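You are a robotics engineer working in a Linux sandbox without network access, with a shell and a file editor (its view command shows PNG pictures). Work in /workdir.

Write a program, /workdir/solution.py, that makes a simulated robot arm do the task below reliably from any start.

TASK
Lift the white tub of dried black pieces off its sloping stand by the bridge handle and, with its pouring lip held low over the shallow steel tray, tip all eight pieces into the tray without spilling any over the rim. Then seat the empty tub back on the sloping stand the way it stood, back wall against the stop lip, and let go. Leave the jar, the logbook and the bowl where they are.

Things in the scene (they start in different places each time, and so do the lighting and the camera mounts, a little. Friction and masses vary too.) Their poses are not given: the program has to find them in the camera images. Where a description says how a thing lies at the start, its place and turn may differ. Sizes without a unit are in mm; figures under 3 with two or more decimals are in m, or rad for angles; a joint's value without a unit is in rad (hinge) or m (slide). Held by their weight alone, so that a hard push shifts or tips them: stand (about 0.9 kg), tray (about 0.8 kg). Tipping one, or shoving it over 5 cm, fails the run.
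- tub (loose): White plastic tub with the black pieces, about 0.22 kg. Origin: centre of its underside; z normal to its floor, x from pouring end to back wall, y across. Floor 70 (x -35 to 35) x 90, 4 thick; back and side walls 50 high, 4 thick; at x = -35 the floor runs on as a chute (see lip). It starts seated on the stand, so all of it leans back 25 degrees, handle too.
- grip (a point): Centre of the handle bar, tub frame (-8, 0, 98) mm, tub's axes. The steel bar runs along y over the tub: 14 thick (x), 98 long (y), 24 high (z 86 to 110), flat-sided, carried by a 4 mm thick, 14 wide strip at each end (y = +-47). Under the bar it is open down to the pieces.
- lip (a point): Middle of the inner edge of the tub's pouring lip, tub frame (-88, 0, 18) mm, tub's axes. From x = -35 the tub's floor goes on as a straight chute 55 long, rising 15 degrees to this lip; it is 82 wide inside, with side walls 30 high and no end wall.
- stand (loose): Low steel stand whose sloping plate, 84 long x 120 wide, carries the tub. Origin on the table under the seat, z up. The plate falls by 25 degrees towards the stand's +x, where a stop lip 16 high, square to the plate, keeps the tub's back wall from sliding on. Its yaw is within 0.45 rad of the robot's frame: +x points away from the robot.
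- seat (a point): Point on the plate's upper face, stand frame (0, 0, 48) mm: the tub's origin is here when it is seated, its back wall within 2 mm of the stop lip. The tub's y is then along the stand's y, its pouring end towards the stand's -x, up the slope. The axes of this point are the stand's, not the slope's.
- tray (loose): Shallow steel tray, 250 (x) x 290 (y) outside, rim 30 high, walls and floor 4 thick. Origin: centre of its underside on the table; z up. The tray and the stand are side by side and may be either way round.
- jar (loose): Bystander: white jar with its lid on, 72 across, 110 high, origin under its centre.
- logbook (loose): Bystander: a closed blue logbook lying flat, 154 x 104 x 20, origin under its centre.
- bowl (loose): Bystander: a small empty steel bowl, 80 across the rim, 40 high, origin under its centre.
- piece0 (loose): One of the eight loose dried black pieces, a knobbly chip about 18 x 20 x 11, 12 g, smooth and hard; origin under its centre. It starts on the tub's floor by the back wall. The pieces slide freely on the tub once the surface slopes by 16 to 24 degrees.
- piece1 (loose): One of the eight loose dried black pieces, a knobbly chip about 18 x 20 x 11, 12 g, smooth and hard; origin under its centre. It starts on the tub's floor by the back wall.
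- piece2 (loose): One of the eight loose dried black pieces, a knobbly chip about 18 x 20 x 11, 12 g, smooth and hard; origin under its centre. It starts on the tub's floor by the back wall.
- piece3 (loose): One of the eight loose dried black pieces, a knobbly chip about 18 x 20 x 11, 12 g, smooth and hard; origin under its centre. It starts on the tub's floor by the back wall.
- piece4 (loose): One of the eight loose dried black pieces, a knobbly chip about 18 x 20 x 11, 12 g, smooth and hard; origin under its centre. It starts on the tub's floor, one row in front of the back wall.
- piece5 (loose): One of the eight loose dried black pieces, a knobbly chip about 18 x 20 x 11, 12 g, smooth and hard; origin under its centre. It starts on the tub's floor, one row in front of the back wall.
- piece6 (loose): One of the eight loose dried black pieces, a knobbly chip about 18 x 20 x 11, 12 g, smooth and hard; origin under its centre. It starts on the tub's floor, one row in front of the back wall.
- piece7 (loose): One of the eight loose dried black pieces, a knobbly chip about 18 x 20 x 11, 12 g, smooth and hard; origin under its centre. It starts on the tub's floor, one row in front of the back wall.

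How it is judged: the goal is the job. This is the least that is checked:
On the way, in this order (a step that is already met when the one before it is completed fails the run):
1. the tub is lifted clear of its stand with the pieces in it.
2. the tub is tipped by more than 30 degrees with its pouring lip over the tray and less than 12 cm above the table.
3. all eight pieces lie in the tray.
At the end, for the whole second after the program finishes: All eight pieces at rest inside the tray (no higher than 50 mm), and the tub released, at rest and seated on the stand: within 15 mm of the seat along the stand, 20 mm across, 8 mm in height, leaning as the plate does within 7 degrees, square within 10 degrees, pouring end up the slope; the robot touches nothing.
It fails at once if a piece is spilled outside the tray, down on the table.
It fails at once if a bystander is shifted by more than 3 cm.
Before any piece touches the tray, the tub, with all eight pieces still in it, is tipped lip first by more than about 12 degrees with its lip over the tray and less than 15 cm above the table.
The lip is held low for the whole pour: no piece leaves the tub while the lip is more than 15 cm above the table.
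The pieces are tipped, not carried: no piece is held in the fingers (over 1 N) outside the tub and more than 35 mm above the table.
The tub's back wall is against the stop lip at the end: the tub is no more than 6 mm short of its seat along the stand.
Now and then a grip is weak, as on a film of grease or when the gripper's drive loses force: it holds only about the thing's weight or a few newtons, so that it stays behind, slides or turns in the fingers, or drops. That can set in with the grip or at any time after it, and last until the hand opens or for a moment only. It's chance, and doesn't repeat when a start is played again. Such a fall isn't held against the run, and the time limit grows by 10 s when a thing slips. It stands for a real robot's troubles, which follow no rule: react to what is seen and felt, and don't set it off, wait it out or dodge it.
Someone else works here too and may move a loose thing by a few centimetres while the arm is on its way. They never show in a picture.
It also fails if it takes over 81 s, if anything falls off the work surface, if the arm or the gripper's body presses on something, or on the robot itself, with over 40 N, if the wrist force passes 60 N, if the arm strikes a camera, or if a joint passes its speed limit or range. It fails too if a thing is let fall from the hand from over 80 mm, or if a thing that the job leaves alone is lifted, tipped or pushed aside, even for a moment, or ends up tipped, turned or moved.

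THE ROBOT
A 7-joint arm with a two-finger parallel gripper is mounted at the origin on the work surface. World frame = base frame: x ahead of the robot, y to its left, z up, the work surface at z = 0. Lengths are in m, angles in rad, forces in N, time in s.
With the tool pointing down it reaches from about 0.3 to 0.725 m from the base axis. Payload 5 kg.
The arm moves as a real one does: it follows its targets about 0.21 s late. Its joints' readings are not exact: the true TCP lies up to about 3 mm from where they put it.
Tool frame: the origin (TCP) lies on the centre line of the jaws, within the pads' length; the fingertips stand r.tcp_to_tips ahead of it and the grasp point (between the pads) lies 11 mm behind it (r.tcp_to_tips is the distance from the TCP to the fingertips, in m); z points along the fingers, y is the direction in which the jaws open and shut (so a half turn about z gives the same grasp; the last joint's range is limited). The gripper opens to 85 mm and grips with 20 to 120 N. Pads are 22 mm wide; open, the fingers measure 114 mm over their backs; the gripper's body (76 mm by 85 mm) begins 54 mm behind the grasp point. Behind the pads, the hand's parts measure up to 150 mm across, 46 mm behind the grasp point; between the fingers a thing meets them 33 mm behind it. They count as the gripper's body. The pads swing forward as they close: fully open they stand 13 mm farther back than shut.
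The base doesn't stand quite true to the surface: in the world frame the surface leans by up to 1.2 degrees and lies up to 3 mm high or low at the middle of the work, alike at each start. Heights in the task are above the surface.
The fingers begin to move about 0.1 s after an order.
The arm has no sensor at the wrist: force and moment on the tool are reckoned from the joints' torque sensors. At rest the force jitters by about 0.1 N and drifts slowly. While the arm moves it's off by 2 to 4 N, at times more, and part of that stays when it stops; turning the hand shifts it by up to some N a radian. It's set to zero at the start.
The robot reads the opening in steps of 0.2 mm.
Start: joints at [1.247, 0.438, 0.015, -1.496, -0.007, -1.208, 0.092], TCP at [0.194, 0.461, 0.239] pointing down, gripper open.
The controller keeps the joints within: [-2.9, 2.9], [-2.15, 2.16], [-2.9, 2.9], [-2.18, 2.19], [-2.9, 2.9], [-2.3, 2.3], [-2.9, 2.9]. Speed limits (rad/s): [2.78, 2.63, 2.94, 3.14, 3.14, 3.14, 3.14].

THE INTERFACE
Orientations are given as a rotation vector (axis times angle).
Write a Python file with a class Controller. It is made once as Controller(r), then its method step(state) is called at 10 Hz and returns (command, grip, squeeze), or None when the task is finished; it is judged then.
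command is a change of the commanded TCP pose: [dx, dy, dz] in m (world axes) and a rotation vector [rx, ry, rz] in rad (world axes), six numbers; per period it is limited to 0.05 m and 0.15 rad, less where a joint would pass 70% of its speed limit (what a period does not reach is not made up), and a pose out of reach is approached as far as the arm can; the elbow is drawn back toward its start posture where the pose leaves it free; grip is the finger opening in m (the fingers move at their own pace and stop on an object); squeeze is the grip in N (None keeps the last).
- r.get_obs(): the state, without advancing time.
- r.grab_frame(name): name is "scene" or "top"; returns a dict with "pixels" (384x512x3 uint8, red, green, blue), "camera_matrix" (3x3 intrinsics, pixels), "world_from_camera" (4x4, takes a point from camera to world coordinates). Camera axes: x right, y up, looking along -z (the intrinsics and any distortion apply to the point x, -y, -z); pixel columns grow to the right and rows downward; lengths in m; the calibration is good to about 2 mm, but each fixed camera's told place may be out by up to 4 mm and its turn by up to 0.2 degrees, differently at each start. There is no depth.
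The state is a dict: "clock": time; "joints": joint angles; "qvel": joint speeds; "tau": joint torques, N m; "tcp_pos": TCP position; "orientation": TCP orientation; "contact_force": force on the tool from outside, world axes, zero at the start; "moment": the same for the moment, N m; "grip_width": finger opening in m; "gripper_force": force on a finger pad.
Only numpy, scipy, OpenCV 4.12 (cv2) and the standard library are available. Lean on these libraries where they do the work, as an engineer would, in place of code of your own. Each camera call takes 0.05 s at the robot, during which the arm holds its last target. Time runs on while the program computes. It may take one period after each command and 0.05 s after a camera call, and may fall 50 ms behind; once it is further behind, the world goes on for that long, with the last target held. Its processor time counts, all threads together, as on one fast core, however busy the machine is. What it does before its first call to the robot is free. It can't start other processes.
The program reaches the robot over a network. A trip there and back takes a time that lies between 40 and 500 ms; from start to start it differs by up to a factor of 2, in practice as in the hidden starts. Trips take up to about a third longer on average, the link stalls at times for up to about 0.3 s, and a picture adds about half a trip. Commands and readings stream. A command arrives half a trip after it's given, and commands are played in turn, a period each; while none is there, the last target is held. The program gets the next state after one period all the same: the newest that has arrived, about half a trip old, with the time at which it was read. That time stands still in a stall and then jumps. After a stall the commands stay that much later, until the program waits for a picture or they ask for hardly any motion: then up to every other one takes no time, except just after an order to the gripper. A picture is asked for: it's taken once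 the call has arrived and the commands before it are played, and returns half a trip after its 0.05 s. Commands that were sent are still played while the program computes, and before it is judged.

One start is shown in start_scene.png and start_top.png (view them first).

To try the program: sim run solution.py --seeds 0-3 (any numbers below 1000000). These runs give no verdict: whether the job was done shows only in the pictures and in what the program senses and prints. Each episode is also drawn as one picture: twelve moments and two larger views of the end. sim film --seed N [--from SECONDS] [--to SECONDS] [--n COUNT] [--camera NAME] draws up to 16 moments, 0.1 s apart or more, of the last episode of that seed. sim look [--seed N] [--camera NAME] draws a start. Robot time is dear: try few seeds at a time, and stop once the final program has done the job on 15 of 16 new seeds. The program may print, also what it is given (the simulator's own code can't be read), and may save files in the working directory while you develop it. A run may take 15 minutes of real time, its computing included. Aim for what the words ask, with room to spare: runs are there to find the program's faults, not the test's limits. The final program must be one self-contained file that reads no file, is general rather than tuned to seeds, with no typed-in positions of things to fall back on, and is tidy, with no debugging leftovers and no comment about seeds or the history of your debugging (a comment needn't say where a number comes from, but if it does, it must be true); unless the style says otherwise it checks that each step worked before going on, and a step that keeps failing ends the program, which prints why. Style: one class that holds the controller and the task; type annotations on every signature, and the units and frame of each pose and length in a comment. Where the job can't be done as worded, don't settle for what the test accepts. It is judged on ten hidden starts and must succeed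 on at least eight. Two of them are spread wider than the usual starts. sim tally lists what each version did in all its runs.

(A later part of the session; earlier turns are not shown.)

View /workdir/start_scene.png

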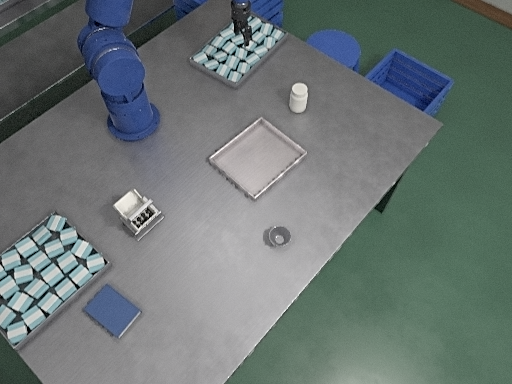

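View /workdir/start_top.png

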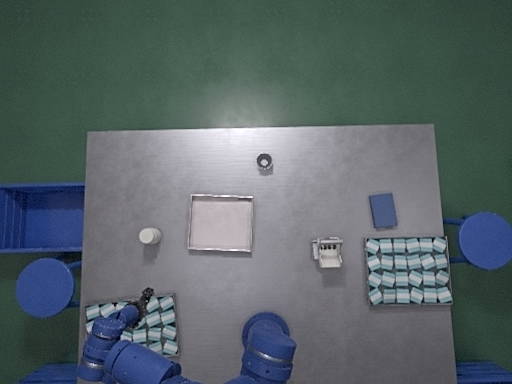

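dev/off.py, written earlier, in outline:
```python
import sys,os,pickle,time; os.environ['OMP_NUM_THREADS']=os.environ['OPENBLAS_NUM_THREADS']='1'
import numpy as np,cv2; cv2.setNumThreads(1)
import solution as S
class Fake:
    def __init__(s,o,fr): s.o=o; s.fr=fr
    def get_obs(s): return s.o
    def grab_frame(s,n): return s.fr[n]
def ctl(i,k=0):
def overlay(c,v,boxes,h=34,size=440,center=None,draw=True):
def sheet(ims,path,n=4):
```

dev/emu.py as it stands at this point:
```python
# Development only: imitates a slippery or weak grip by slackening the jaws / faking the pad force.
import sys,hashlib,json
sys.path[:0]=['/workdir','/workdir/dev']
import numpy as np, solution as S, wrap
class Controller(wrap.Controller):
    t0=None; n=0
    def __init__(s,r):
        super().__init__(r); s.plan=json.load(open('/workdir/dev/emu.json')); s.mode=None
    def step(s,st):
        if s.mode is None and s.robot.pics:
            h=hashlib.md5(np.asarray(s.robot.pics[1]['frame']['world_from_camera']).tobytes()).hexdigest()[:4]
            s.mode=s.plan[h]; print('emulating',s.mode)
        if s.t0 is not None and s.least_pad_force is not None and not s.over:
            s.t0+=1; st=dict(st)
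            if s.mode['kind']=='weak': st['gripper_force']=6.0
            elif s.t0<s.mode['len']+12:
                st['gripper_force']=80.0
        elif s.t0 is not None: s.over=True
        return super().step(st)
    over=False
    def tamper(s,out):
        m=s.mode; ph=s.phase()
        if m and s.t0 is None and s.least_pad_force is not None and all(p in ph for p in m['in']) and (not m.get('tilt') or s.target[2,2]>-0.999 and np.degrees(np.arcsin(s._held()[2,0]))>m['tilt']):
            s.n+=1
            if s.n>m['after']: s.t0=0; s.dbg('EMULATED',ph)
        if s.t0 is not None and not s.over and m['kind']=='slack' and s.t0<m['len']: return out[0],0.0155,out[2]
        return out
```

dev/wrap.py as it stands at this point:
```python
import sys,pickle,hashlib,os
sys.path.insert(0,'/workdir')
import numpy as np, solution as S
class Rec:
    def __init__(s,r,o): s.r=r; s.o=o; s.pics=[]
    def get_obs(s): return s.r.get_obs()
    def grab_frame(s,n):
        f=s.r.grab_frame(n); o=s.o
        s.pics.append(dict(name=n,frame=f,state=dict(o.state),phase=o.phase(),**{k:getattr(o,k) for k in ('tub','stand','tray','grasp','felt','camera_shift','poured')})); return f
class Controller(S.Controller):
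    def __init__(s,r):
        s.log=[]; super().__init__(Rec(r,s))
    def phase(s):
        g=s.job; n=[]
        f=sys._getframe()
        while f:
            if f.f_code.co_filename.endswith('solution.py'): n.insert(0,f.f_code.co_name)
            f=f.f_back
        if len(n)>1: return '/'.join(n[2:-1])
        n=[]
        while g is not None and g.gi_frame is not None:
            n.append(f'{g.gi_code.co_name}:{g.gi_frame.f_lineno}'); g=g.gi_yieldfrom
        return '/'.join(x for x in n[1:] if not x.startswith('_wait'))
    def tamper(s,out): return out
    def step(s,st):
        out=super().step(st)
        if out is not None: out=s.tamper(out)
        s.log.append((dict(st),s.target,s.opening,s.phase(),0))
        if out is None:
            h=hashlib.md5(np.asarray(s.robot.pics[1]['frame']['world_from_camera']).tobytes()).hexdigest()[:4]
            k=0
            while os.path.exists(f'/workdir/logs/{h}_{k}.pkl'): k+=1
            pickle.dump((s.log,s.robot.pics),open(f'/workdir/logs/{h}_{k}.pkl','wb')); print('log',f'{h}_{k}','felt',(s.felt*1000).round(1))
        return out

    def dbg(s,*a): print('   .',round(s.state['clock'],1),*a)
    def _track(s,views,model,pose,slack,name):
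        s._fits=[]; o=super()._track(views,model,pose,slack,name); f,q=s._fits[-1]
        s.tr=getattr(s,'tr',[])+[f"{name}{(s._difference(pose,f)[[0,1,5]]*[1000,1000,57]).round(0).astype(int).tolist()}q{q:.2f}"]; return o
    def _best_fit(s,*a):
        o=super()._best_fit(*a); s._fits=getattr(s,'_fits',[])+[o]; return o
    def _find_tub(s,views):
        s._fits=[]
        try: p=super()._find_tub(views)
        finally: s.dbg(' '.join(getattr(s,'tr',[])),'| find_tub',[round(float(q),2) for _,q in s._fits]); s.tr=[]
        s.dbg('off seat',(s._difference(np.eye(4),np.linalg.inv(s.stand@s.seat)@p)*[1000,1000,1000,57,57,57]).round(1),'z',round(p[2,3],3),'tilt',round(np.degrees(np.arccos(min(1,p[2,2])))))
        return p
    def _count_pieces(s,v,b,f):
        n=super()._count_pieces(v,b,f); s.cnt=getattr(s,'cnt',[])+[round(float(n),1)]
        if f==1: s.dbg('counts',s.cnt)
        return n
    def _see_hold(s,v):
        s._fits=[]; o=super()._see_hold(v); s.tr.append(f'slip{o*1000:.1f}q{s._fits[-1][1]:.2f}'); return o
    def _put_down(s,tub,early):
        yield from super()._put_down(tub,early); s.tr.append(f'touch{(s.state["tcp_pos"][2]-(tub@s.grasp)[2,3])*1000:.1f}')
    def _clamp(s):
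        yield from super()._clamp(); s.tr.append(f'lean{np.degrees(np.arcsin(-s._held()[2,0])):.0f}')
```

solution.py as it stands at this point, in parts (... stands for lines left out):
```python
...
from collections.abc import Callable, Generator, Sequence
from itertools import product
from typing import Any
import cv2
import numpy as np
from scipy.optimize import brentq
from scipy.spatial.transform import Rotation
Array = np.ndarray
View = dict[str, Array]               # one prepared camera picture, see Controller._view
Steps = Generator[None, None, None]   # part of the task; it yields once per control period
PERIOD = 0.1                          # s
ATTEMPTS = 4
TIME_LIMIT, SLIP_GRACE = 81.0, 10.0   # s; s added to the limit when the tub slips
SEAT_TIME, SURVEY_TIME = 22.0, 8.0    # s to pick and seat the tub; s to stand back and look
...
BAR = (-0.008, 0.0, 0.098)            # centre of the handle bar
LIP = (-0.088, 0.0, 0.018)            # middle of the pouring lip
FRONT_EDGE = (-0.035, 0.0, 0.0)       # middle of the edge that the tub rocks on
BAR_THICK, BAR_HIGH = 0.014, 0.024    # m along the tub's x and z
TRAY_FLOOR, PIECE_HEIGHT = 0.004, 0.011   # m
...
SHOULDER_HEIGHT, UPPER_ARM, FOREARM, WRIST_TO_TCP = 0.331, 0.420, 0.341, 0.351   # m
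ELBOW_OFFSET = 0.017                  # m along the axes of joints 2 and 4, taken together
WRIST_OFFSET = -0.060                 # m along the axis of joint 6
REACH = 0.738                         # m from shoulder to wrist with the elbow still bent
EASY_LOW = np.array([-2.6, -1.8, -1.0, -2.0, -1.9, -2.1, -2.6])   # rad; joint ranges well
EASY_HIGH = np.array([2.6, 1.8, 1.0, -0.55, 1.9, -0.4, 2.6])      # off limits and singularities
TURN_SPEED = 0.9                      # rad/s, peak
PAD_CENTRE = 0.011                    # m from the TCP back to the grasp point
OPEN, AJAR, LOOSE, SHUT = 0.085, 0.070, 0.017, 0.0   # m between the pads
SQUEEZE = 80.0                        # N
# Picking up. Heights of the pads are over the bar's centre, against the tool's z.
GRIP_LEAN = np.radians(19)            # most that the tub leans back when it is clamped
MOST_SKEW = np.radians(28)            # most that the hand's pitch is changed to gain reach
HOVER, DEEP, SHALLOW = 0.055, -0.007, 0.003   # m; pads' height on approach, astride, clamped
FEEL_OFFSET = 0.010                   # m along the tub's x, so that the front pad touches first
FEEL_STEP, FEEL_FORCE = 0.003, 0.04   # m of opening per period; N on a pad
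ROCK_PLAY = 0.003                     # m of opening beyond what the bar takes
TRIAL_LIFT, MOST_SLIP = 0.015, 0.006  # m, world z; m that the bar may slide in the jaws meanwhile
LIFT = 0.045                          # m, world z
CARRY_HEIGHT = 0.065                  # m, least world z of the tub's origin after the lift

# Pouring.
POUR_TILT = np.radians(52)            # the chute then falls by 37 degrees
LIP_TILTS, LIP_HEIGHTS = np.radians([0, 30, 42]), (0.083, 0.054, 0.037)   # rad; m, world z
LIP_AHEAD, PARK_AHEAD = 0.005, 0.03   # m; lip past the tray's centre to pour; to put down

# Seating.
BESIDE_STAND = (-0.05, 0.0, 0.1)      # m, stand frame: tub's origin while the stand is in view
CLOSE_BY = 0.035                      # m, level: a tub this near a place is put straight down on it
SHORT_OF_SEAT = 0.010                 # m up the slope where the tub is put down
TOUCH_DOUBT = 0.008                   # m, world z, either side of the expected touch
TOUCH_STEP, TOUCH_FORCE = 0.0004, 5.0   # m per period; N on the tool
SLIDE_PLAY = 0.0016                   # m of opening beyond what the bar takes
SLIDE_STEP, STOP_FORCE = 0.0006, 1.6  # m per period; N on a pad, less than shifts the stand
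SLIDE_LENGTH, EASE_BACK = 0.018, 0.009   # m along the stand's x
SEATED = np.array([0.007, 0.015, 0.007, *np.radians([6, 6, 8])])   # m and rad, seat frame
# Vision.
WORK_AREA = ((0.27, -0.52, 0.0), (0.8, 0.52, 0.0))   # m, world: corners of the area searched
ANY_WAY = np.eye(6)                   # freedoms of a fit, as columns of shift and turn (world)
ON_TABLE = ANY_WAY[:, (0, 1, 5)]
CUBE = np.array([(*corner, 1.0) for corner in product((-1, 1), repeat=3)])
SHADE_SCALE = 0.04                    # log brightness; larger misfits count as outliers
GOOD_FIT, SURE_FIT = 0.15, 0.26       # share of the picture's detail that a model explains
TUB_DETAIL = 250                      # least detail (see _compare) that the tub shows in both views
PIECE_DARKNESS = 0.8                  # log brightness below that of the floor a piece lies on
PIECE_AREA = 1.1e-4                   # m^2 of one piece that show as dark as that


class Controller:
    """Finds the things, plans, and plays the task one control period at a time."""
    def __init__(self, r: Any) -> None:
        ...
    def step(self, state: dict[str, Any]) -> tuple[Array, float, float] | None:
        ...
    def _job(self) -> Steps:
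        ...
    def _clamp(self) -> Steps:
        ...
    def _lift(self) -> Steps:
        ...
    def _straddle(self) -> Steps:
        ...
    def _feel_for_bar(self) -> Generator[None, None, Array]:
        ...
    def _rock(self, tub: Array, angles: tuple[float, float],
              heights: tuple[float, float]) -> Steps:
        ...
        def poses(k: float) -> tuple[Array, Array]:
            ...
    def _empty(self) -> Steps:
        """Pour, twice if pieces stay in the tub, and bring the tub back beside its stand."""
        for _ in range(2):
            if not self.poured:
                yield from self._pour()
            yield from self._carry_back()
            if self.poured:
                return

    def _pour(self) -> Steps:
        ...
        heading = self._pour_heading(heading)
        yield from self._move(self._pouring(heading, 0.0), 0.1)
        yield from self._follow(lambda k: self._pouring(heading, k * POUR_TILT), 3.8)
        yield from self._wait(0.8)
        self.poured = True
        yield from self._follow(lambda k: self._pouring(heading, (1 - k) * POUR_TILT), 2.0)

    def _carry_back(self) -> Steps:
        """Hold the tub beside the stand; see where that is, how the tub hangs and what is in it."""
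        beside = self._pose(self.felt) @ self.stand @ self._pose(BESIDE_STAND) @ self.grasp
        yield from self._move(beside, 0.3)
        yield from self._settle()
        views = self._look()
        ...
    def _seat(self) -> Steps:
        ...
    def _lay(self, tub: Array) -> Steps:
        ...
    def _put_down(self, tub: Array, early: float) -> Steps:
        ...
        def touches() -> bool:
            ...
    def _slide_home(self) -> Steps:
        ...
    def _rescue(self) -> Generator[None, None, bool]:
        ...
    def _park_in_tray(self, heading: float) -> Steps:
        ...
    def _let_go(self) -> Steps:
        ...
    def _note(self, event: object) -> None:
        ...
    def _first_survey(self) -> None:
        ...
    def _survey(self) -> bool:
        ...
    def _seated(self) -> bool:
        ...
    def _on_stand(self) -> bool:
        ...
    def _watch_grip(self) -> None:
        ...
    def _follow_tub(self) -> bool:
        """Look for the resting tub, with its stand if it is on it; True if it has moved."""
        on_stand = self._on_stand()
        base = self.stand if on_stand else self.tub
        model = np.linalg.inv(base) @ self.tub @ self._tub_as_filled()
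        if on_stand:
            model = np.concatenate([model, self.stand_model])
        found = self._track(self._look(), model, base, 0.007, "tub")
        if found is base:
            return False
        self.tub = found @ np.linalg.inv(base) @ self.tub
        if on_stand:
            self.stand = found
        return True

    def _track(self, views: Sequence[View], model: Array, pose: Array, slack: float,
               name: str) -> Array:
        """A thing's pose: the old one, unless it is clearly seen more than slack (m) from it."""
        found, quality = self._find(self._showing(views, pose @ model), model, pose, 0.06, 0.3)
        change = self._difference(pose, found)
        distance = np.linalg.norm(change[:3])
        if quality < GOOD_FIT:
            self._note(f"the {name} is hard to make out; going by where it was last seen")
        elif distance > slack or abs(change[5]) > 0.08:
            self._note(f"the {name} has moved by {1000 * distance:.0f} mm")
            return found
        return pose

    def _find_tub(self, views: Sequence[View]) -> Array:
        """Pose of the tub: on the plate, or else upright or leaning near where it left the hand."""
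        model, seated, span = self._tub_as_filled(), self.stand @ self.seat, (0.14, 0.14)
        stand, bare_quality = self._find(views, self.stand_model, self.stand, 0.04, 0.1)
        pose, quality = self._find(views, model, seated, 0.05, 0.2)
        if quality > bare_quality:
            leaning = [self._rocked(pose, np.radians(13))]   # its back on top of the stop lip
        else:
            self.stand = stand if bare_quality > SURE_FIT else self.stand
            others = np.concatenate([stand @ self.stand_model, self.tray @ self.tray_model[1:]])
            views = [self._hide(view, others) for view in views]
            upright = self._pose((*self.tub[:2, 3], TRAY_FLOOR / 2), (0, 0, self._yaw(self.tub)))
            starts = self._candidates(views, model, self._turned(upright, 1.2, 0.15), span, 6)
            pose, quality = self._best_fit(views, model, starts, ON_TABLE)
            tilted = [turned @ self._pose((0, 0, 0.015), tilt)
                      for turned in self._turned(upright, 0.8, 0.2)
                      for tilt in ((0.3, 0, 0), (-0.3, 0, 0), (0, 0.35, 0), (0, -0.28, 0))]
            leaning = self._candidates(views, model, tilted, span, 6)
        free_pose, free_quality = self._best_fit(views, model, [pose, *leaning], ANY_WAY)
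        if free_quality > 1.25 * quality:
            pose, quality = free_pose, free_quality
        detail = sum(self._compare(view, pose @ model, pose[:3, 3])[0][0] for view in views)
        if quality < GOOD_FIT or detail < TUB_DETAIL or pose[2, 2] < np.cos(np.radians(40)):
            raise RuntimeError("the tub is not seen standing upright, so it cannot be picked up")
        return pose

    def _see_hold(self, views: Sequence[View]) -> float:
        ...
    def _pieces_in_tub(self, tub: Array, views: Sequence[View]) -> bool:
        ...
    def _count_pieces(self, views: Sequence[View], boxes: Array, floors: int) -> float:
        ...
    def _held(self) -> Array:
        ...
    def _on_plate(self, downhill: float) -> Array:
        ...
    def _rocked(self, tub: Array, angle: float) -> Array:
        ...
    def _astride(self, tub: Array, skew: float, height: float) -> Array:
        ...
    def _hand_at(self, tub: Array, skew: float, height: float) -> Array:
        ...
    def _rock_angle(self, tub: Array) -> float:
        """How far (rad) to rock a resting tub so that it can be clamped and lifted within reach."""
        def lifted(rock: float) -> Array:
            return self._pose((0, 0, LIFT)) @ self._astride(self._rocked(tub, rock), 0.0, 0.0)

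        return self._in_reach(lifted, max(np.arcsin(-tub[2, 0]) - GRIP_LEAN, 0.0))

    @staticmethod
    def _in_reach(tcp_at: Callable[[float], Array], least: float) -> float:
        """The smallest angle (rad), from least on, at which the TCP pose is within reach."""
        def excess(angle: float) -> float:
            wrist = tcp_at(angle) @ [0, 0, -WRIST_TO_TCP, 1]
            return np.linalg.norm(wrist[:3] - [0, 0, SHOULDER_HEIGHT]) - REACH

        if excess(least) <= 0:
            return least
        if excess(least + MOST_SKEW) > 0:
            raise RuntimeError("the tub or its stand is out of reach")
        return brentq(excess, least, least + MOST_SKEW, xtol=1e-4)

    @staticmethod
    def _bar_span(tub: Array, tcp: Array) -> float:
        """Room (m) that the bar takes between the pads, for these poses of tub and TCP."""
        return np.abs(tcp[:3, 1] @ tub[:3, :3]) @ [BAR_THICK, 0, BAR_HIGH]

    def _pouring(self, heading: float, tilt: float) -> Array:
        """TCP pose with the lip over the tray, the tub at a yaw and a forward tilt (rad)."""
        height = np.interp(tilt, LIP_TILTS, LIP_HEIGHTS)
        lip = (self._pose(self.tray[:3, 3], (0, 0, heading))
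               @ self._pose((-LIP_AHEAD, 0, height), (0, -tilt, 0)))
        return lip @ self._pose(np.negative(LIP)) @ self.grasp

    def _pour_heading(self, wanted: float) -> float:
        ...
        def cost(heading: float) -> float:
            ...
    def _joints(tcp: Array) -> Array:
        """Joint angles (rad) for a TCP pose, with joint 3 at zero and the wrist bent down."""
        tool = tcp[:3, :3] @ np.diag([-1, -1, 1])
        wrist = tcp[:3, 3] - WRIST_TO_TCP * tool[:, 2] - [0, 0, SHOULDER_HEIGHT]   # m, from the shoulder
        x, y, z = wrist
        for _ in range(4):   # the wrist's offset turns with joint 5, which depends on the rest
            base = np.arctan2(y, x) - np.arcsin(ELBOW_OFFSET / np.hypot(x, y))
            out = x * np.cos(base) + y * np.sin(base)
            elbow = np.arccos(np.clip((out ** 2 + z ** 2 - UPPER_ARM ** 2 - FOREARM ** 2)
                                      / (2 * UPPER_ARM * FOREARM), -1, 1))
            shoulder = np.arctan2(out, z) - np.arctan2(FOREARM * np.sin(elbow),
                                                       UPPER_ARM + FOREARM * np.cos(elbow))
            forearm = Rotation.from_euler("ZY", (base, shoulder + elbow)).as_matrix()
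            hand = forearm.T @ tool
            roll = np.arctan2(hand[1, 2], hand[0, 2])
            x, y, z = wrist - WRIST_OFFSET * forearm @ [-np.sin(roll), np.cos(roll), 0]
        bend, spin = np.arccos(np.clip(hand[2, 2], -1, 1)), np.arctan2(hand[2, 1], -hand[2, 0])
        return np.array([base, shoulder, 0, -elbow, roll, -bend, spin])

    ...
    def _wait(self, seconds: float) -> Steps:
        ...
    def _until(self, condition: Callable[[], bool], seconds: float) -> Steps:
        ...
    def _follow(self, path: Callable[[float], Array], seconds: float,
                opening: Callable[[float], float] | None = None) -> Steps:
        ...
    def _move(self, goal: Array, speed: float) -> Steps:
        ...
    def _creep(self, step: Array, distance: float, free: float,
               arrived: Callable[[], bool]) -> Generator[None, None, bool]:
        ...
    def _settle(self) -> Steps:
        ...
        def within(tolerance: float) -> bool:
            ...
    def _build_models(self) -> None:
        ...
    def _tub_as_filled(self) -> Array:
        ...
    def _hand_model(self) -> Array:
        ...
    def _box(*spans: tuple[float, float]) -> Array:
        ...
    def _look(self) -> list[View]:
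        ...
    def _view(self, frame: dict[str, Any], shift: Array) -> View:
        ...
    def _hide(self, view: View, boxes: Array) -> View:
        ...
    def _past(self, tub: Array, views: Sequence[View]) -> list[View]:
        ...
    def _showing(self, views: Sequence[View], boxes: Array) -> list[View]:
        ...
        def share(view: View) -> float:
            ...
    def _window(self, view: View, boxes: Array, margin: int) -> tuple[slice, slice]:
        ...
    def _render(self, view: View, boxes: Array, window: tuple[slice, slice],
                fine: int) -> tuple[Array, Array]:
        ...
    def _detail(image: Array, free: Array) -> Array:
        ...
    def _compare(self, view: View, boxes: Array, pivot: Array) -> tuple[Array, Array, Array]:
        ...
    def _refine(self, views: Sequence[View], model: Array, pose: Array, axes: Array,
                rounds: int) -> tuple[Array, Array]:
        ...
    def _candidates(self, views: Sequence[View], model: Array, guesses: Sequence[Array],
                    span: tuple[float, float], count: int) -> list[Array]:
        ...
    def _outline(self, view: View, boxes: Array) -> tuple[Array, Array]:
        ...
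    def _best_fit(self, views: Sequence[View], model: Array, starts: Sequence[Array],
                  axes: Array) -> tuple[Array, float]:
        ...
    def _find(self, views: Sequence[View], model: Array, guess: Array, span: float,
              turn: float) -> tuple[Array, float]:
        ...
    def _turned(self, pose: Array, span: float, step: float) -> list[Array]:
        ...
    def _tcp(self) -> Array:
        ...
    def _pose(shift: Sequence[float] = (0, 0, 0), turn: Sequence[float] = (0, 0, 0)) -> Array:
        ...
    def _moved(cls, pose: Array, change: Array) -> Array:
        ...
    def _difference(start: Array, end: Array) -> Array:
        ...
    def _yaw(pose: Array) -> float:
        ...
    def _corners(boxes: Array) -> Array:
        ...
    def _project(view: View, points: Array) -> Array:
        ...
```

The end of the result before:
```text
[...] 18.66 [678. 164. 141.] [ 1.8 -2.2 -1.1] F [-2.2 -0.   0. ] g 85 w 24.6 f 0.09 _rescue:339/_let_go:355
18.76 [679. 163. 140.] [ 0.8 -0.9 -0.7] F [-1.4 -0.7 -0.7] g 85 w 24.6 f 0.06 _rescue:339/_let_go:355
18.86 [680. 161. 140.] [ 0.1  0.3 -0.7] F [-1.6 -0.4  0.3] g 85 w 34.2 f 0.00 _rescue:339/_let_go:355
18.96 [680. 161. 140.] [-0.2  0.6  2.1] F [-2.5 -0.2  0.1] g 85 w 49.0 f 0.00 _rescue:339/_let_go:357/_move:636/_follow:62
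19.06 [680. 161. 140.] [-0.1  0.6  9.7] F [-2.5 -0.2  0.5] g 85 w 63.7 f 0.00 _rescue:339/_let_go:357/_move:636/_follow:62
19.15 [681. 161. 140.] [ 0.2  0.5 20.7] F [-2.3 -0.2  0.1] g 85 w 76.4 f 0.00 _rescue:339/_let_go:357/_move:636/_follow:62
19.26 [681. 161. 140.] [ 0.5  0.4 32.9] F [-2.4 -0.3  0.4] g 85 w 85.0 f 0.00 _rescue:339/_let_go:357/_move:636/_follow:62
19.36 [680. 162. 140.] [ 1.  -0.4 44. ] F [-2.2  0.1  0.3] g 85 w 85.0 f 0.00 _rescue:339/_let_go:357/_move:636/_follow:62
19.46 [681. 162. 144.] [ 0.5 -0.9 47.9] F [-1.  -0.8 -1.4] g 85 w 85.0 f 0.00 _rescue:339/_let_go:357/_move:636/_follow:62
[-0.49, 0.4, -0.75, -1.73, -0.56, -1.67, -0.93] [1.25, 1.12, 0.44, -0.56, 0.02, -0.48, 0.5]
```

```bash
cd /workdir && python - <<'E'
s=open('solution.py').read()
def rep(a,b):
    global s
    assert s.count(a)==1,(s.count(a),a)
    s=s.replace(a,b)
rep('''        found, quality = self._find(self._showing(views, pose @ model), model, pose, 0.06, 0.3)
''','''        views = self._showing(views, pose @ model)
        found, quality = self._best_fit(views, model, [pose], ON_TABLE)
        elsewhere = self._find(views, model, pose, 0.06, 0.3)
        if elsewhere[1] > CLEARLY_BETTER * quality:
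            found, quality = elsewhere
''')
rep('''        elif distance > slack or abs(change[5]) > 0.08:
''','''        elif max(distance / slack, abs(change[5]) / 0.08) > (1 if quality > SURE_FIT else 1.5):
''')
rep("if free_quality > 1.25 * quality:","if free_quality > CLEARLY_BETTER * quality:")
rep('''TUB_DETAIL = ''','''CLEARLY_BETTER = 1.25                 # ratio of shares at which an unlikelier pose is believed
TUB_DETAIL = ''')
rep('''self._track(self._look(), model, base, 0.007, "tub")''','''self._track(self._look(), model, base, 0.007 if on_stand else 0.012, "tub")''')
rep("TRIAL_LIFT, MOST_SLIP = 0.015, 0.006 ","TRIAL_LIFT, MOST_SLIP = 0.015, 0.008 ")
open('solution.py','w').write(s)
w=open('dev/wrap.py').read()
w=w.replace("f,q=s._fits[-1]\n        s.tr","f,q=s._fits[-1] if s._fits[-1][1]>1.25*s._fits[0][1] else s._fits[0]\n        s.tr")
open('dev/wrap.py','w').write(w)
E
cat > dev/t17.py <<'E'
from off import *
class C(S.Controller):
    def _best_fit(s,*a):
        o=super()._best_fit(*a); s.fits.append(o); return o
    def _note(s,e): s.notes.append(e)
rng=np.random.default_rng(0)
for n in ['d086_0','be92_0','b284_0','7c2b_0','b20f_0','0512_0','655e_1','0a53_1','a661_5','0512_1']:
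    out=[]
    def tr(c,v,m,p,slack):
        c.fits=[];c.notes=[]; f=c._track(v,m,p,slack,''); r=f"{(c._difference(p,f)[[0,1,5]]*[1000,1000,57]).round().astype(int).tolist() if f is not p else '-'}({c.fits[0][1]:.2f},{c.fits[1][1]:.2f})"
        base=f; errs=[]
        for k in range(3):   # pretend that it was last seen 15-40 mm away
            a=rng.uniform(0,6.3); d=rng.uniform(.015,.04); g=c._moved(base,np.array([d*np.cos(a),d*np.sin(a),0,0,0,rng.uniform(-.1,.1)]))
            errs.append(round(np.linalg.norm(c._difference(base,c._track(v,m,g,slack,''))[:2])*1000))
        return r+'e'+','.join(map(str,errs))
    for ph,c in looks(n)[1:]:
        c.__class__=C; v=c._look()
        if 'straddle' in ph: out.append('tub'+(tr(c,v,c.loaded_stand_model,c.stand,.007) if c._on_stand() else '*'+tr(c,v,c._tub_as_filled(),c.tub,.012)))
        if ph.endswith('_pour'): out+=['tray'+tr(c,c._past(c._held(),v),c.tray_model,c.tray,.012)]
        if ph.endswith(('_seat','_carry_back')): out+=['stand'+tr(c,c._past(c._held(),v),c.stand_model,c.stand,.009)]
    print(n,' | '.join(out),flush=True)
E
cd dev && python t17.py
```

```text
d086_0 tub-(0.32,0.32)e1,1,1 | tub-(0.28,0.28)e2,2,2 | tray-(0.39,0.39)e3,8,8 | stand-(0.18,0.18)e14,14,14
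be92_0 tub-(0.39,0.39)e1,1,1 | tub-(0.30,0.30)e1,1,1 | tray-(0.43,0.44)e5,4,3 | stand-(0.50,0.51)e8,8,8
b284_0 tub-(0.53,0.53)e0,1,0 | tub-(0.55,0.55)e0,0,0 | tray[16, 13, 0](0.13,0.34)e8,16,0 | stand-(0.18,0.27)e3,3,3
7c2b_0 tub-(0.40,0.40)e0,0,0 | tub-(0.35,0.35)e1,1,1 | tray[-16, -12, 0](0.11,0.50)e0,6,6 | stand-(0.34,0.34)e2,2,2
b20f_0 tub-(0.25,0.25)e0,0,0 | tub-(0.29,0.29)e1,1,1 | tray[14, -10, 0](0.29,0.44)e1,0,14 | stand-(0.34,0.34)e2,3,3
0512_0 tub-(0.42,0.42)e0,0,0 | tub-(0.39,0.39)e1,1,1 | tray[-10, 38, 0](0.16,0.43)e10,21,16 | stand-(0.60,0.60)e3,3,3
655e_1 tub-(0.29,0.29)e3,3,3 | tub-(0.33,0.33)e3,23,7 | tray-(0.39,0.39)e4,4,4 | tub*-(0.19,0.22)e6,6,25 | tub*-(0.20,0.25)e89,12,14 | tub*-(0.18,0.20)e5,6,5
0a53_1 tub-(0.25,0.25)e2,2,2 | tub-(0.29,0.29)e4,4,2 | tray-(0.16,0.22)e11,12,6 | tub*-(0.23,0.23)e1,9,5 | tub*-(0.23,0.23)e35,1,1 | stand-(0.26,0.27)e8,3,3
a661_5 tub-(0.41,0.41)e1,1,1 | tub-(0.44,0.44)e2,2,2 | tub-(0.19,0.19)e10,10,10 | tub-(0.19,0.19)e36,0,1 | tub-(0.21,0.21)e2,3,1 | tray-(0.30,0.35)e5,8,7 | stand-(0.45,0.45)e2,2,2
0512_1 tub-(0.41,0.41)e0,0,0 | tub-(0.39,0.39)e1,1,1 | tub-(0.42,0.42)e2,2,2 | tub-(0.40,0.40)e1,1,1 | tray[-4, 18, 0](0.16,0.44)e21,21,10 | tub*-(0.35,0.36)e7,7,8 | tub*-(0.27,0.27)e4,19,21 | stand-(0.60,0.60)e0,0,0
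```

```bash
cd /workdir/dev && cat > t18.py <<'E'
from off import *
class C(S.Controller):
    def _note(s,e): pass
class B(C):
    def _showing(s,v,b): return v
for n in ['d086_0','be92_0','b284_0','7c2b_0','b20f_0','0512_0','655e_1','0a53_1','a661_5','0512_1']:
    L=looks(n); fin=[c for ph,c in L if ph=='_survey']
    c=[c for ph,c in L if ph.endswith('_pour')][0]
    if fin:
        f=fin[-1]; ref=f._find(f._past(f.tub,f._look()),f.tray_model,f.tray,0.06,0.3)[0]
    else: ref=c.tray
    out=[]
    for K in (C,B):
        rng=np.random.default_rng(0); c.__class__=K; v=c._past(c._held(),c._look()); errs=[]
        for k in range(6):
            a=rng.uniform(0,6.3); d=rng.uniform(.015,.04); g=c._moved(ref,np.array([d*np.cos(a),d*np.sin(a),0,0,0,rng.uniform(-.1,.1)]))
            errs.append(round(np.linalg.norm(c._difference(ref,c._track(v,c.tray_model,g,.012,''))[:2])*1000))
        out.append(errs)
    print(n,out,flush=True)
E
python t18.py
```

```text
d086_0 [[6, 6, 6, 6, 1, 2], [6, 1, 6, 6, 1, 6]]
be92_0 [[8, 9, 0, 6, 0, 0], [0, 0, 0, 0, 0, 0]]
b284_0 [[10, 10, 1, 10, 16, 10], [10, 10, 1, 10, 16, 10]]
7c2b_0 [[1, 1, 1, 1, 1, 5], [1, 1, 1, 1, 6, 1]]
b20f_0 [[1, 15, 0, 1, 1, 15], [0, 0, 0, 0, 0, 0]]
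0512_0 [[16, 18, 16, 18, 16, 10], [18, 0, 0, 10, 16, 10]]
655e_1 [[4, 6, 4, 5, 4, 4], [4, 4, 4, 4, 4, 4]]
0a53_1 [[4, 0, 3, 3, 16, 5], [5, 0, 1, 0, 16, 5]]
a661_5 [[0, 0, 0, 1, 16, 5], [0, 0, 0, 0, 5, 5]]
0512_1 [[17, 18, 17, 9, 16, 18], [9, 9, 18, 9, 16, 18]]
```

```bash
cd /workdir/dev && cat > t19.py <<'E'
from off import *
c=ctl(0); rng=np.random.default_rng(1); c.grasp=c._astride(np.eye(4),0,S.SHALLOW)
def reach(T): return np.linalg.norm((T@[0,0,-S.WRIST_TO_TCP,1])[:3]-[0,0,S.SHOULDER_HEIGHT])
rows=[]
for k in range(250):
    side=rng.choice([-1,1])
    c.stand=c._pose((rng.uniform(.44,.69),side*rng.uniform(.08,.38),0),(0,0,rng.uniform(-.45,.45)))
    c.tray=c._pose((rng.uniform(.38,.72),-side*rng.uniform(.1,.38),0),(0,0,rng.uniform(-.4,.4)))
    tub=c.stand@c.seat; r=np.hypot(*c.stand[:2,3])
    try: rock=c._rock_angle(tub); c._hand_at(tub,rock,S.HOVER)
    except RuntimeError: print('unreachable stand',c.stand[:2,3],round(r,3)); continue
    lift=c._pose((0,0,S.LIFT))@c._rocked(tub,rock)@c.grasp
    h=c._pour_heading(yaw(tub)); P=[c._pouring(h,t) for t in np.linspace(0,S.POUR_TILT,8)]
    beside=c.stand@c._pose(S.BESIDE_STAND)@c.grasp
    path=[c._moved(a,c._difference(a,b)*u) for a,b in ((lift,P[0]),(P[0],beside)) for u in np.linspace(0,1,9)]
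    J=np.array([c._joints(T) for T in P]); Jp=np.array([c._joints(T) for T in path])
    strain=np.maximum(np.maximum(S.EASY_LOW-J,J-S.EASY_HIGH),0).max()
    low=min(c._corners(T@np.linalg.inv(c.grasp)@c.tub_model)[...,2].min() for T in path)
    rows.append([r,np.degrees(rock),np.hypot(*c.tray[:2,3]),h-yaw(tub),strain,max(map(reach,P)),max(map(reach,path)),reach(beside),abs(Jp[:,6]).max(),low])
R=np.array(rows); np.set_printoptions(precision=3)
print('r rock rtray dh strain reachP reachPath beside j7 low'); print(R.min(0)); print(R.max(0))
print(R[np.argsort(-R[:,1])[:8]]); print(R[np.argsort(-R[:,4])[:6]]); print(R[np.argsort(-R[:,6])[:6]])
for a in np.arange(.5,.8,.03):
    m=(R[:,0]>a)&(R[:,0]<=a+.03); print(round(a,2),m.sum(),R[m,1].round(0).min() if m.any() else '',R[m,1].round(0).max() if m.any() else '')
for i in range(12):
    c=ctl(i); c._first_survey(); print(i,c.stand[:2,3],round(yaw(c.stand),2),round(np.hypot(*c.stand[:2,3]),3),round(np.degrees(c._rock_angle(c.tub))),c.tray[:2,3],round(yaw(c.tray),2))
E
python t19.py
```

```text
unreachable stand [0.67 0.35] 0.753
unreachable stand [ 0.67 -0.37] 0.765
unreachable stand [0.66 0.38] 0.764
r rock rtray dh strain reachP reachPath beside j7 low
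[ 0.455  6.     0.413 -2.16   0.     0.485  0.625  0.45   0.561  0.065]
[ 0.77  33.734  0.806  1.8    0.55   0.887  0.887  0.745  3.129  0.065]
[[ 0.754 33.734  0.711 -1.56   0.097  0.743  0.745  0.745  0.654  0.065]
 [ 0.76  33.511  0.68  -0.96   0.     0.73   0.745  0.745  2.248  0.065]
 [ 0.77  32.664  0.76  -1.44   0.55   0.842  0.842  0.742  1.492  0.065]
 [ 0.757 31.329  0.513 -1.8    0.     0.576  0.739  0.732  1.192  0.065]
 [ 0.738 30.339  0.732 -0.6    0.55   0.813  0.813  0.728  2.332  0.065]
 [ 0.745 29.915  0.662 -0.6    0.     0.731  0.739  0.723  1.927  0.065]
 [ 0.746 29.906  0.473 -0.72   0.     0.527  0.739  0.722  1.808  0.065]
 [ 0.732 29.747  0.503 -1.2    0.     0.563  0.739  0.727  0.601  0.065]]
[[ 0.649 16.173  0.803 -0.96   0.55   0.887  0.887  0.629  1.26   0.065]
 [ 0.655 15.989  0.753 -0.72   0.55   0.833  0.833  0.643  0.985  0.065]
 [ 0.644 14.962  0.731 -0.24   0.55   0.814  0.814  0.628  1.959  0.065]
 [ 0.579  6.     0.738 -0.12   0.55   0.819  0.819  0.562  1.666  0.065]
 [ 0.672 19.463  0.74  -0.72   0.55   0.82   0.82   0.651  1.22   0.065]
 [ 0.696 22.917  0.774  0.     0.55   0.856  0.856  0.676  1.902  0.065]]
[[ 0.649 16.173  0.803 -0.96   0.55   0.887  0.887  0.629  1.26   0.065]
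 [ 0.572  6.     0.806  0.     0.55   0.886  0.886  0.556  1.65   0.065]
 [ 0.728 27.488  0.787  0.     0.55   0.872  0.872  0.707  1.948  0.065]
 [ 0.622 10.67   0.788 -0.12   0.55   0.871  0.871  0.61   2.087  0.065]
 [ 0.58   6.085  0.793  0.     0.55   0.871  0.871  0.563  1.589  0.065]
 [ 0.646 15.045  0.777 -0.24   0.55   0.86   0.86   0.631  2.013  0.065]]
0.5 18 6.0 6.0
0.53 27 6.0 6.0
0.56 35 6.0 7.0
0.59 29 6.0 12.0
0.62 33 6.0 16.0
0.65 29 15.0 21.0
0.68 29 18.0 25.0
0.71 21 25.0 30.0
0.74 7 30.0 34.0
0.77 0  
0.8 0  
0 [0.525 0.259] -0.45 0.586 6 [ 0.452 -0.167] 0.14
1 [ 0.586 -0.186] 0.42 0.615 7 [0.404 0.311] -0.05
2 [0.59  0.272] -0.34 0.65 14 [ 0.648 -0.134] -0.26
3 [ 0.489 -0.214] 0.08 0.533 6 [0.521 0.187] -0.2
4 [0.518 0.192] -0.37 0.552 6 [ 0.642 -0.205] -0.19
5 [0.64  0.139] 0.27 0.655 17 [ 0.487 -0.142] 0.27
6 [0.596 0.301] -0.12 0.668 18 [ 0.521 -0.088] -0.1
7 [0.547 0.308] -0.16 0.627 10 [ 0.552 -0.117] -0.28
8 [0.521 0.321] 0.26 0.612 11 [ 0.604 -0.285] -0.08
9 [ 0.612 -0.103] 0.25 0.621 11 [0.494 0.246] 0.25
10 [0.651 0.172] -0.32 0.673 19 [ 0.548 -0.224] 0.21
11 [0.516 0.103] -0.41 0.526 6 [ 0.441 -0.244] -0.22
```

```bash
cd /workdir/dev && cat > t20.py <<'E'
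from off import *
c=ctl(0); c.grasp=c._astride(np.eye(4),0,S.SHALLOW)
def reach(T): return np.linalg.norm((T@[0,0,-S.WRIST_TO_TCP,1])[:3]-[0,0,S.SHOULDER_HEIGHT])
for r in (.38,.42,.5,.6,.66,.68,.7,.72,.74,.76):
  for b in (-.4,.4):
    c.tray=c._pose((r*np.cos(b),r*np.sin(b),0)); h=c._pour_heading(0.0)
    P=[c._pouring(h,t) for t in np.linspace(0,S.POUR_TILT,5)]; J=np.array([c._joints(T) for T in P])
    print(r,b,'heading-bearing',round(h-b,2),np.array([reach(T) for T in P]).round(3).tolist(),np.maximum(np.maximum(S.EASY_LOW-J,J-S.EASY_HIGH),0).max(0))
E
python t20.py
```

```text
0.38 -0.4 heading-bearing -1.76 [0.412, 0.421, 0.442, 0.475, 0.52] [0.   0.   0.   0.04 0.   0.   0.  ]
0.38 0.4 heading-bearing -1.84 [0.407, 0.422, 0.45, 0.488, 0.536] [0.   0.   0.   0.04 0.   0.   0.  ]
0.42 -0.4 heading-bearing -1.52 [0.465, 0.452, 0.453, 0.468, 0.499] [0. 0. 0. 0. 0. 0. 0.]
0.42 0.4 heading-bearing -1.48 [0.467, 0.452, 0.449, 0.461, 0.489] [0. 0. 0. 0. 0. 0. 0.]
0.5 -0.4 heading-bearing -1.16 [0.562, 0.52, 0.487, 0.467, 0.468] [0. 0. 0. 0. 0. 0. 0.]
0.5 0.4 heading-bearing -1.24 [0.557, 0.522, 0.496, 0.484, 0.49] [0. 0. 0. 0. 0. 0. 0.]
0.6 -0.4 heading-bearing -0.92 [0.671, 0.611, 0.555, 0.51, 0.484] [0. 0. 0. 0. 0. 0. 0.]
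0.6 0.4 heading-bearing -0.88 [0.673, 0.61, 0.551, 0.502, 0.473] [0. 0. 0. 0. 0. 0. 0.]
0.66 -0.4 heading-bearing -0.92 [0.729, 0.669, 0.612, 0.566, 0.537] [0. 0. 0. 0. 0. 0. 0.]
0.66 0.4 heading-bearing -0.88 [0.731, 0.668, 0.608, 0.558, 0.526] [0. 0. 0. 0. 0. 0. 0.]
0.68 -0.4 heading-bearing -1.16 [0.734, 0.693, 0.657, 0.633, 0.624] [0. 0. 0. 0. 0. 0. 0.]
0.68 0.4 heading-bearing -1.24 [0.729, 0.694, 0.667, 0.649, 0.647] [0. 0. 0. 0. 0. 0. 0.]
0.7 -0.4 heading-bearing -1.52 [0.729, 0.719, 0.718, 0.726, 0.744] [0. 0. 0. 0. 0. 0. 0.]
0.7 0.4 heading-bearing -1.48 [0.732, 0.719, 0.714, 0.718, 0.733] [0. 0. 0. 0. 0. 0. 0.]
0.72 -0.4 heading-bearing -1.4 [0.757, 0.736, 0.724, 0.72, 0.729] [0.   0.   0.   0.31 0.   0.   0.  ]
0.72 0.4 heading-bearing -1.48 [0.751, 0.738, 0.733, 0.737, 0.752] [0.   0.   0.   0.21 0.   0.   0.  ]
0.74 -0.4 heading-bearing 0.28 [0.831, 0.738, 0.643, 0.55, 0.47] [0.   0.   0.   0.55 0.   0.03 0.01]
0.74 0.4 heading-bearing -0.64 [0.82, 0.742, 0.664, 0.593, 0.537] [0.   0.   0.   0.55 0.   0.   0.  ]
0.76 -0.4 heading-bearing -0.56 [0.843, 0.76, 0.678, 0.6, 0.538] [0.   0.   0.   0.55 0.   0.   0.  ]
0.76 0.4 heading-bearing -0.64 [0.84, 0.761, 0.684, 0.612, 0.556] [0.   0.   0.   0.55 0.   0.   0.  ]
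```

```bash
cd /workdir && python - <<'E'
s=open('solution.py').read()
def rep(a,b):
    global s
    assert s.count(a)==1,(s.count(a),a)
    s=s.replace(a,b)
rep('''        """TCP pose with the lip over the tray, the tub at a yaw and a forward tilt (rad)."""
''','''        """TCP pose with the lip over the tray, the tub at a yaw and a forward tilt (rad).

        At a far tray the lip keeps to the near side until the pieces are about to leave.
        """
''')
rep('''        return lip @ self._pose(np.negative(LIP)) @ self.grasp
''','''        tcp = lip @ self._pose(np.negative(LIP)) @ self.grasp
        x, y, z = self._wrist(tcp)
        too_far = np.hypot(x, y) - np.sqrt(REACH ** 2 - z ** 2)
        nearer = np.clip(too_far, 0, np.interp(tilt, LIP_TILTS, LIP_LEEWAY))
        return self._pose(np.array([x, y, 0]) * -nearer / np.hypot(x, y)) @ tcp
''')
rep('''LIP_TILTS, LIP_HEIGHTS = np.radians([0, 30, 42]), (0.083, 0.054, 0.037)   # rad; m, world z
''','''LIP_TILTS = np.radians([0, 30, 42])   # the tub's forward tilts at which the next two apply
LIP_HEIGHTS = (0.083, 0.054, 0.037)   # m, world z
LIP_LEEWAY = (0.08, 0.015, 0.015)     # m that the lip may stay nearer to the robot than planned
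''')
rep('''    @staticmethod
    def _in_reach(tcp_at''','''    def _in_reach(self, tcp_at''')
rep('''            wrist = tcp_at(angle) @ [0, 0, -WRIST_TO_TCP, 1]
            return np.linalg.norm(wrist[:3] - [0, 0, SHOULDER_HEIGHT]) - REACH
''','''            return np.linalg.norm(self._wrist(tcp_at(angle))) - REACH
''')
rep('''    @staticmethod
    def _joints(tcp: Array) -> Array:''','''    @staticmethod
    def _wrist(tcp: Array) -> Array:
        """The wrist's place for a TCP pose: m from the shoulder, world axes."""
        return tcp[:3, 3] - WRIST_TO_TCP * tcp[:3, 2] - [0, 0, SHOULDER_HEIGHT]

    def _joints(self, tcp: Array) -> Array:''')
rep('''        wrist = tcp[:3, 3] - WRIST_TO_TCP * tool[:, 2] - [0, 0, SHOULDER_HEIGHT]   # m, from the shoulder
        x, y, z = wrist
''','''        x, y, z = wrist = self._wrist(tcp)
''')
open('solution.py','w').write(s)
E
cd dev; sed -i 's/(.38,.42,.5,.6,.66,.68,.7,.72,.74,.76)/(.5,.66,.68,.7,.72,.74,.76,.78,.8)/' t20.py; python t20.py
cat > short.py <<'E'
# Development only: pretends that the arm is 75 mm shorter.
import sys
sys.path[:0]=['/workdir','/workdir/dev']
import numpy as np, solution as S, wrap
S.REACH=0.663; S.EASY_HIGH[3]=-1.05
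class Controller(wrap.Controller): pass
E
cd ..; sim run dev/short.py --seeds 2; sim run dev/emu.py --seeds 4
```

```text
0.5 -0.4 heading-bearing -1.16 [0.562, 0.52, 0.487, 0.467, 0.468] [0. 0. 0. 0. 0. 0. 0.]
0.5 0.4 heading-bearing -1.24 [0.557, 0.522, 0.496, 0.484, 0.49] [0. 0. 0. 0. 0. 0. 0.]
0.66 -0.4 heading-bearing -0.92 [0.729, 0.669, 0.612, 0.566, 0.537] [0. 0. 0. 0. 0. 0. 0.]
0.66 0.4 heading-bearing -0.88 [0.731, 0.668, 0.608, 0.558, 0.526] [0. 0. 0. 0. 0. 0. 0.]
0.68 -0.4 heading-bearing -1.16 [0.734, 0.693, 0.657, 0.633, 0.624] [0. 0. 0. 0. 0. 0. 0.]
0.68 0.4 heading-bearing -1.24 [0.729, 0.694, 0.667, 0.649, 0.647] [0. 0. 0. 0. 0. 0. 0.]
0.7 -0.4 heading-bearing -0.68 [0.738, 0.704, 0.629, 0.56, 0.51] [0.   0.   0.   0.04 0.   0.   0.  ]
0.7 0.4 heading-bearing -0.64 [0.738, 0.703, 0.625, 0.554, 0.5] [0.   0.   0.   0.04 0.   0.   0.  ]
0.72 -0.4 heading-bearing -0.68 [0.738, 0.723, 0.648, 0.58, 0.528] [0.   0.   0.   0.04 0.   0.   0.  ]
0.72 0.4 heading-bearing -0.64 [0.738, 0.723, 0.645, 0.573, 0.519] [0.   0.   0.   0.04 0.   0.   0.  ]
0.74 -0.4 heading-bearing -0.8 [0.738, 0.738, 0.678, 0.619, 0.578] [0.   0.   0.   0.04 0.   0.   0.  ]
0.74 0.4 heading-bearing -0.76 [0.738, 0.738, 0.674, 0.612, 0.567] [0.   0.   0.   0.04 0.   0.   0.  ]
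0.76 -0.4 heading-bearing -1.16 [0.738, 0.738, 0.735, 0.709, 0.698] [0.   0.   0.   0.04 0.   0.   0.  ]
0.76 0.4 heading-bearing -1.12 [0.738, 0.738, 0.73, 0.701, 0.686] [0.   0.   0.   0.04 0.   0.   0.  ]
0.78 -0.4 heading-bearing -1.28 [0.746, 0.742, 0.745, 0.738, 0.738] [0.   0.   0.   0.13 0.   0.   0.  ]
0.78 0.4 heading-bearing -1.24 [0.748, 0.741, 0.74, 0.738, 0.738] [0.   0.   0.   0.16 0.   0.   0.  ]
0.8 -0.4 heading-bearing -0.56 [0.804, 0.749, 0.717, 0.639, 0.577] [0.   0.   0.   0.55 0.   0.   0.  ]
0.8 0.4 heading-bearing -0.52 [0.805, 0.748, 0.714, 0.634, 0.568] [0.   0.   0.   0.55 0.   0.   0.  ]
seed 2: ran (47.99 s, 3.0 s of it while the program computed)
  peaks (forces smoothed over 0.04 s; joint_speed as a share of its limit): {'wrist_N': 15.06, 'joint_speed': 0.26}; upsets: ['tray was moved 19 mm at 16.0 s']
  printed:
    17.0 s: the tray has moved by 27 mm.
    28.1 s: the stand has moved by 13 mm.
       . 45.5 tub[0, 0, 1]q0.24 tub[0, 1, 1]q0.28 lean-3 slip-1.0q0.23 slip1.7q0.30 tray[24, -12, 0]q0.38 stand[-12, 5, 1]q0.30 slip11.1q0.34 touch5.1 | find_tub [0.1, 0.32, 0.33]
       . 45.5 off seat [-5.2 -0.7 -2.4 -0.6 -0.   1.3] z 0.048 tilt 25
       . 45.5 counts [0.0, 0.0, 8.1]
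    45.5 s: done: the pieces are in the tray and the empty tub is seated.
    log b20f_1 felt [-2.6  0.9 -0.3]
seed 2 drawn, picture: /workdir/pics/film_36_2.png
1 run
seed 4: ran (66.52 s, 3.4 s of it while the program computed)
  peaks (forces smoothed over 0.04 s; joint_speed as a share of its limit): {'wrist_N': 11.09, 'joint_speed': 0.38}
  printed:
    emulating {'kind': 'weak', 'in': ['_pour'], 'after': 0, 'tilt': 20, 'len': 5}
       . 18.1 EMULATED _empty:237/_pour:251/_follow:644
    18.2 s: the grip has gone weak.
       . 64.1 tub[1, 3, 0]q0.29 tub[0, 3, 1]q0.33 lean19 slip0.3q0.35 slip3.3q0.41 tray[3, -2, 0]q0.39 touch-3.0 tub[4, -4, 1]q0.24 tub[9, -8, -2]q0.22 lean-0 slip24.0q0.21 slip17.5q0.21 tray[3, -2, 0]q0.35 stand[-3, 0, 0]q0.23 slip6.3q0.44 touch4.9 | find_tub [0.1, 0.51, 0.52]
       . 64.1 off seat [-2.1  4.  -1.  -0.  -0.   0.1] z 0.048 tilt 25
       . 64.1 counts [0.0, 0.0, 8.9]
    64.1 s: done: the pieces are in the tray and the empty tub is seated.
    log 655e_2 felt [ 2.3 -0.9 -0.8]
seed 4 drawn, picture: /workdir/pics/film_37_4.png
1 run
```

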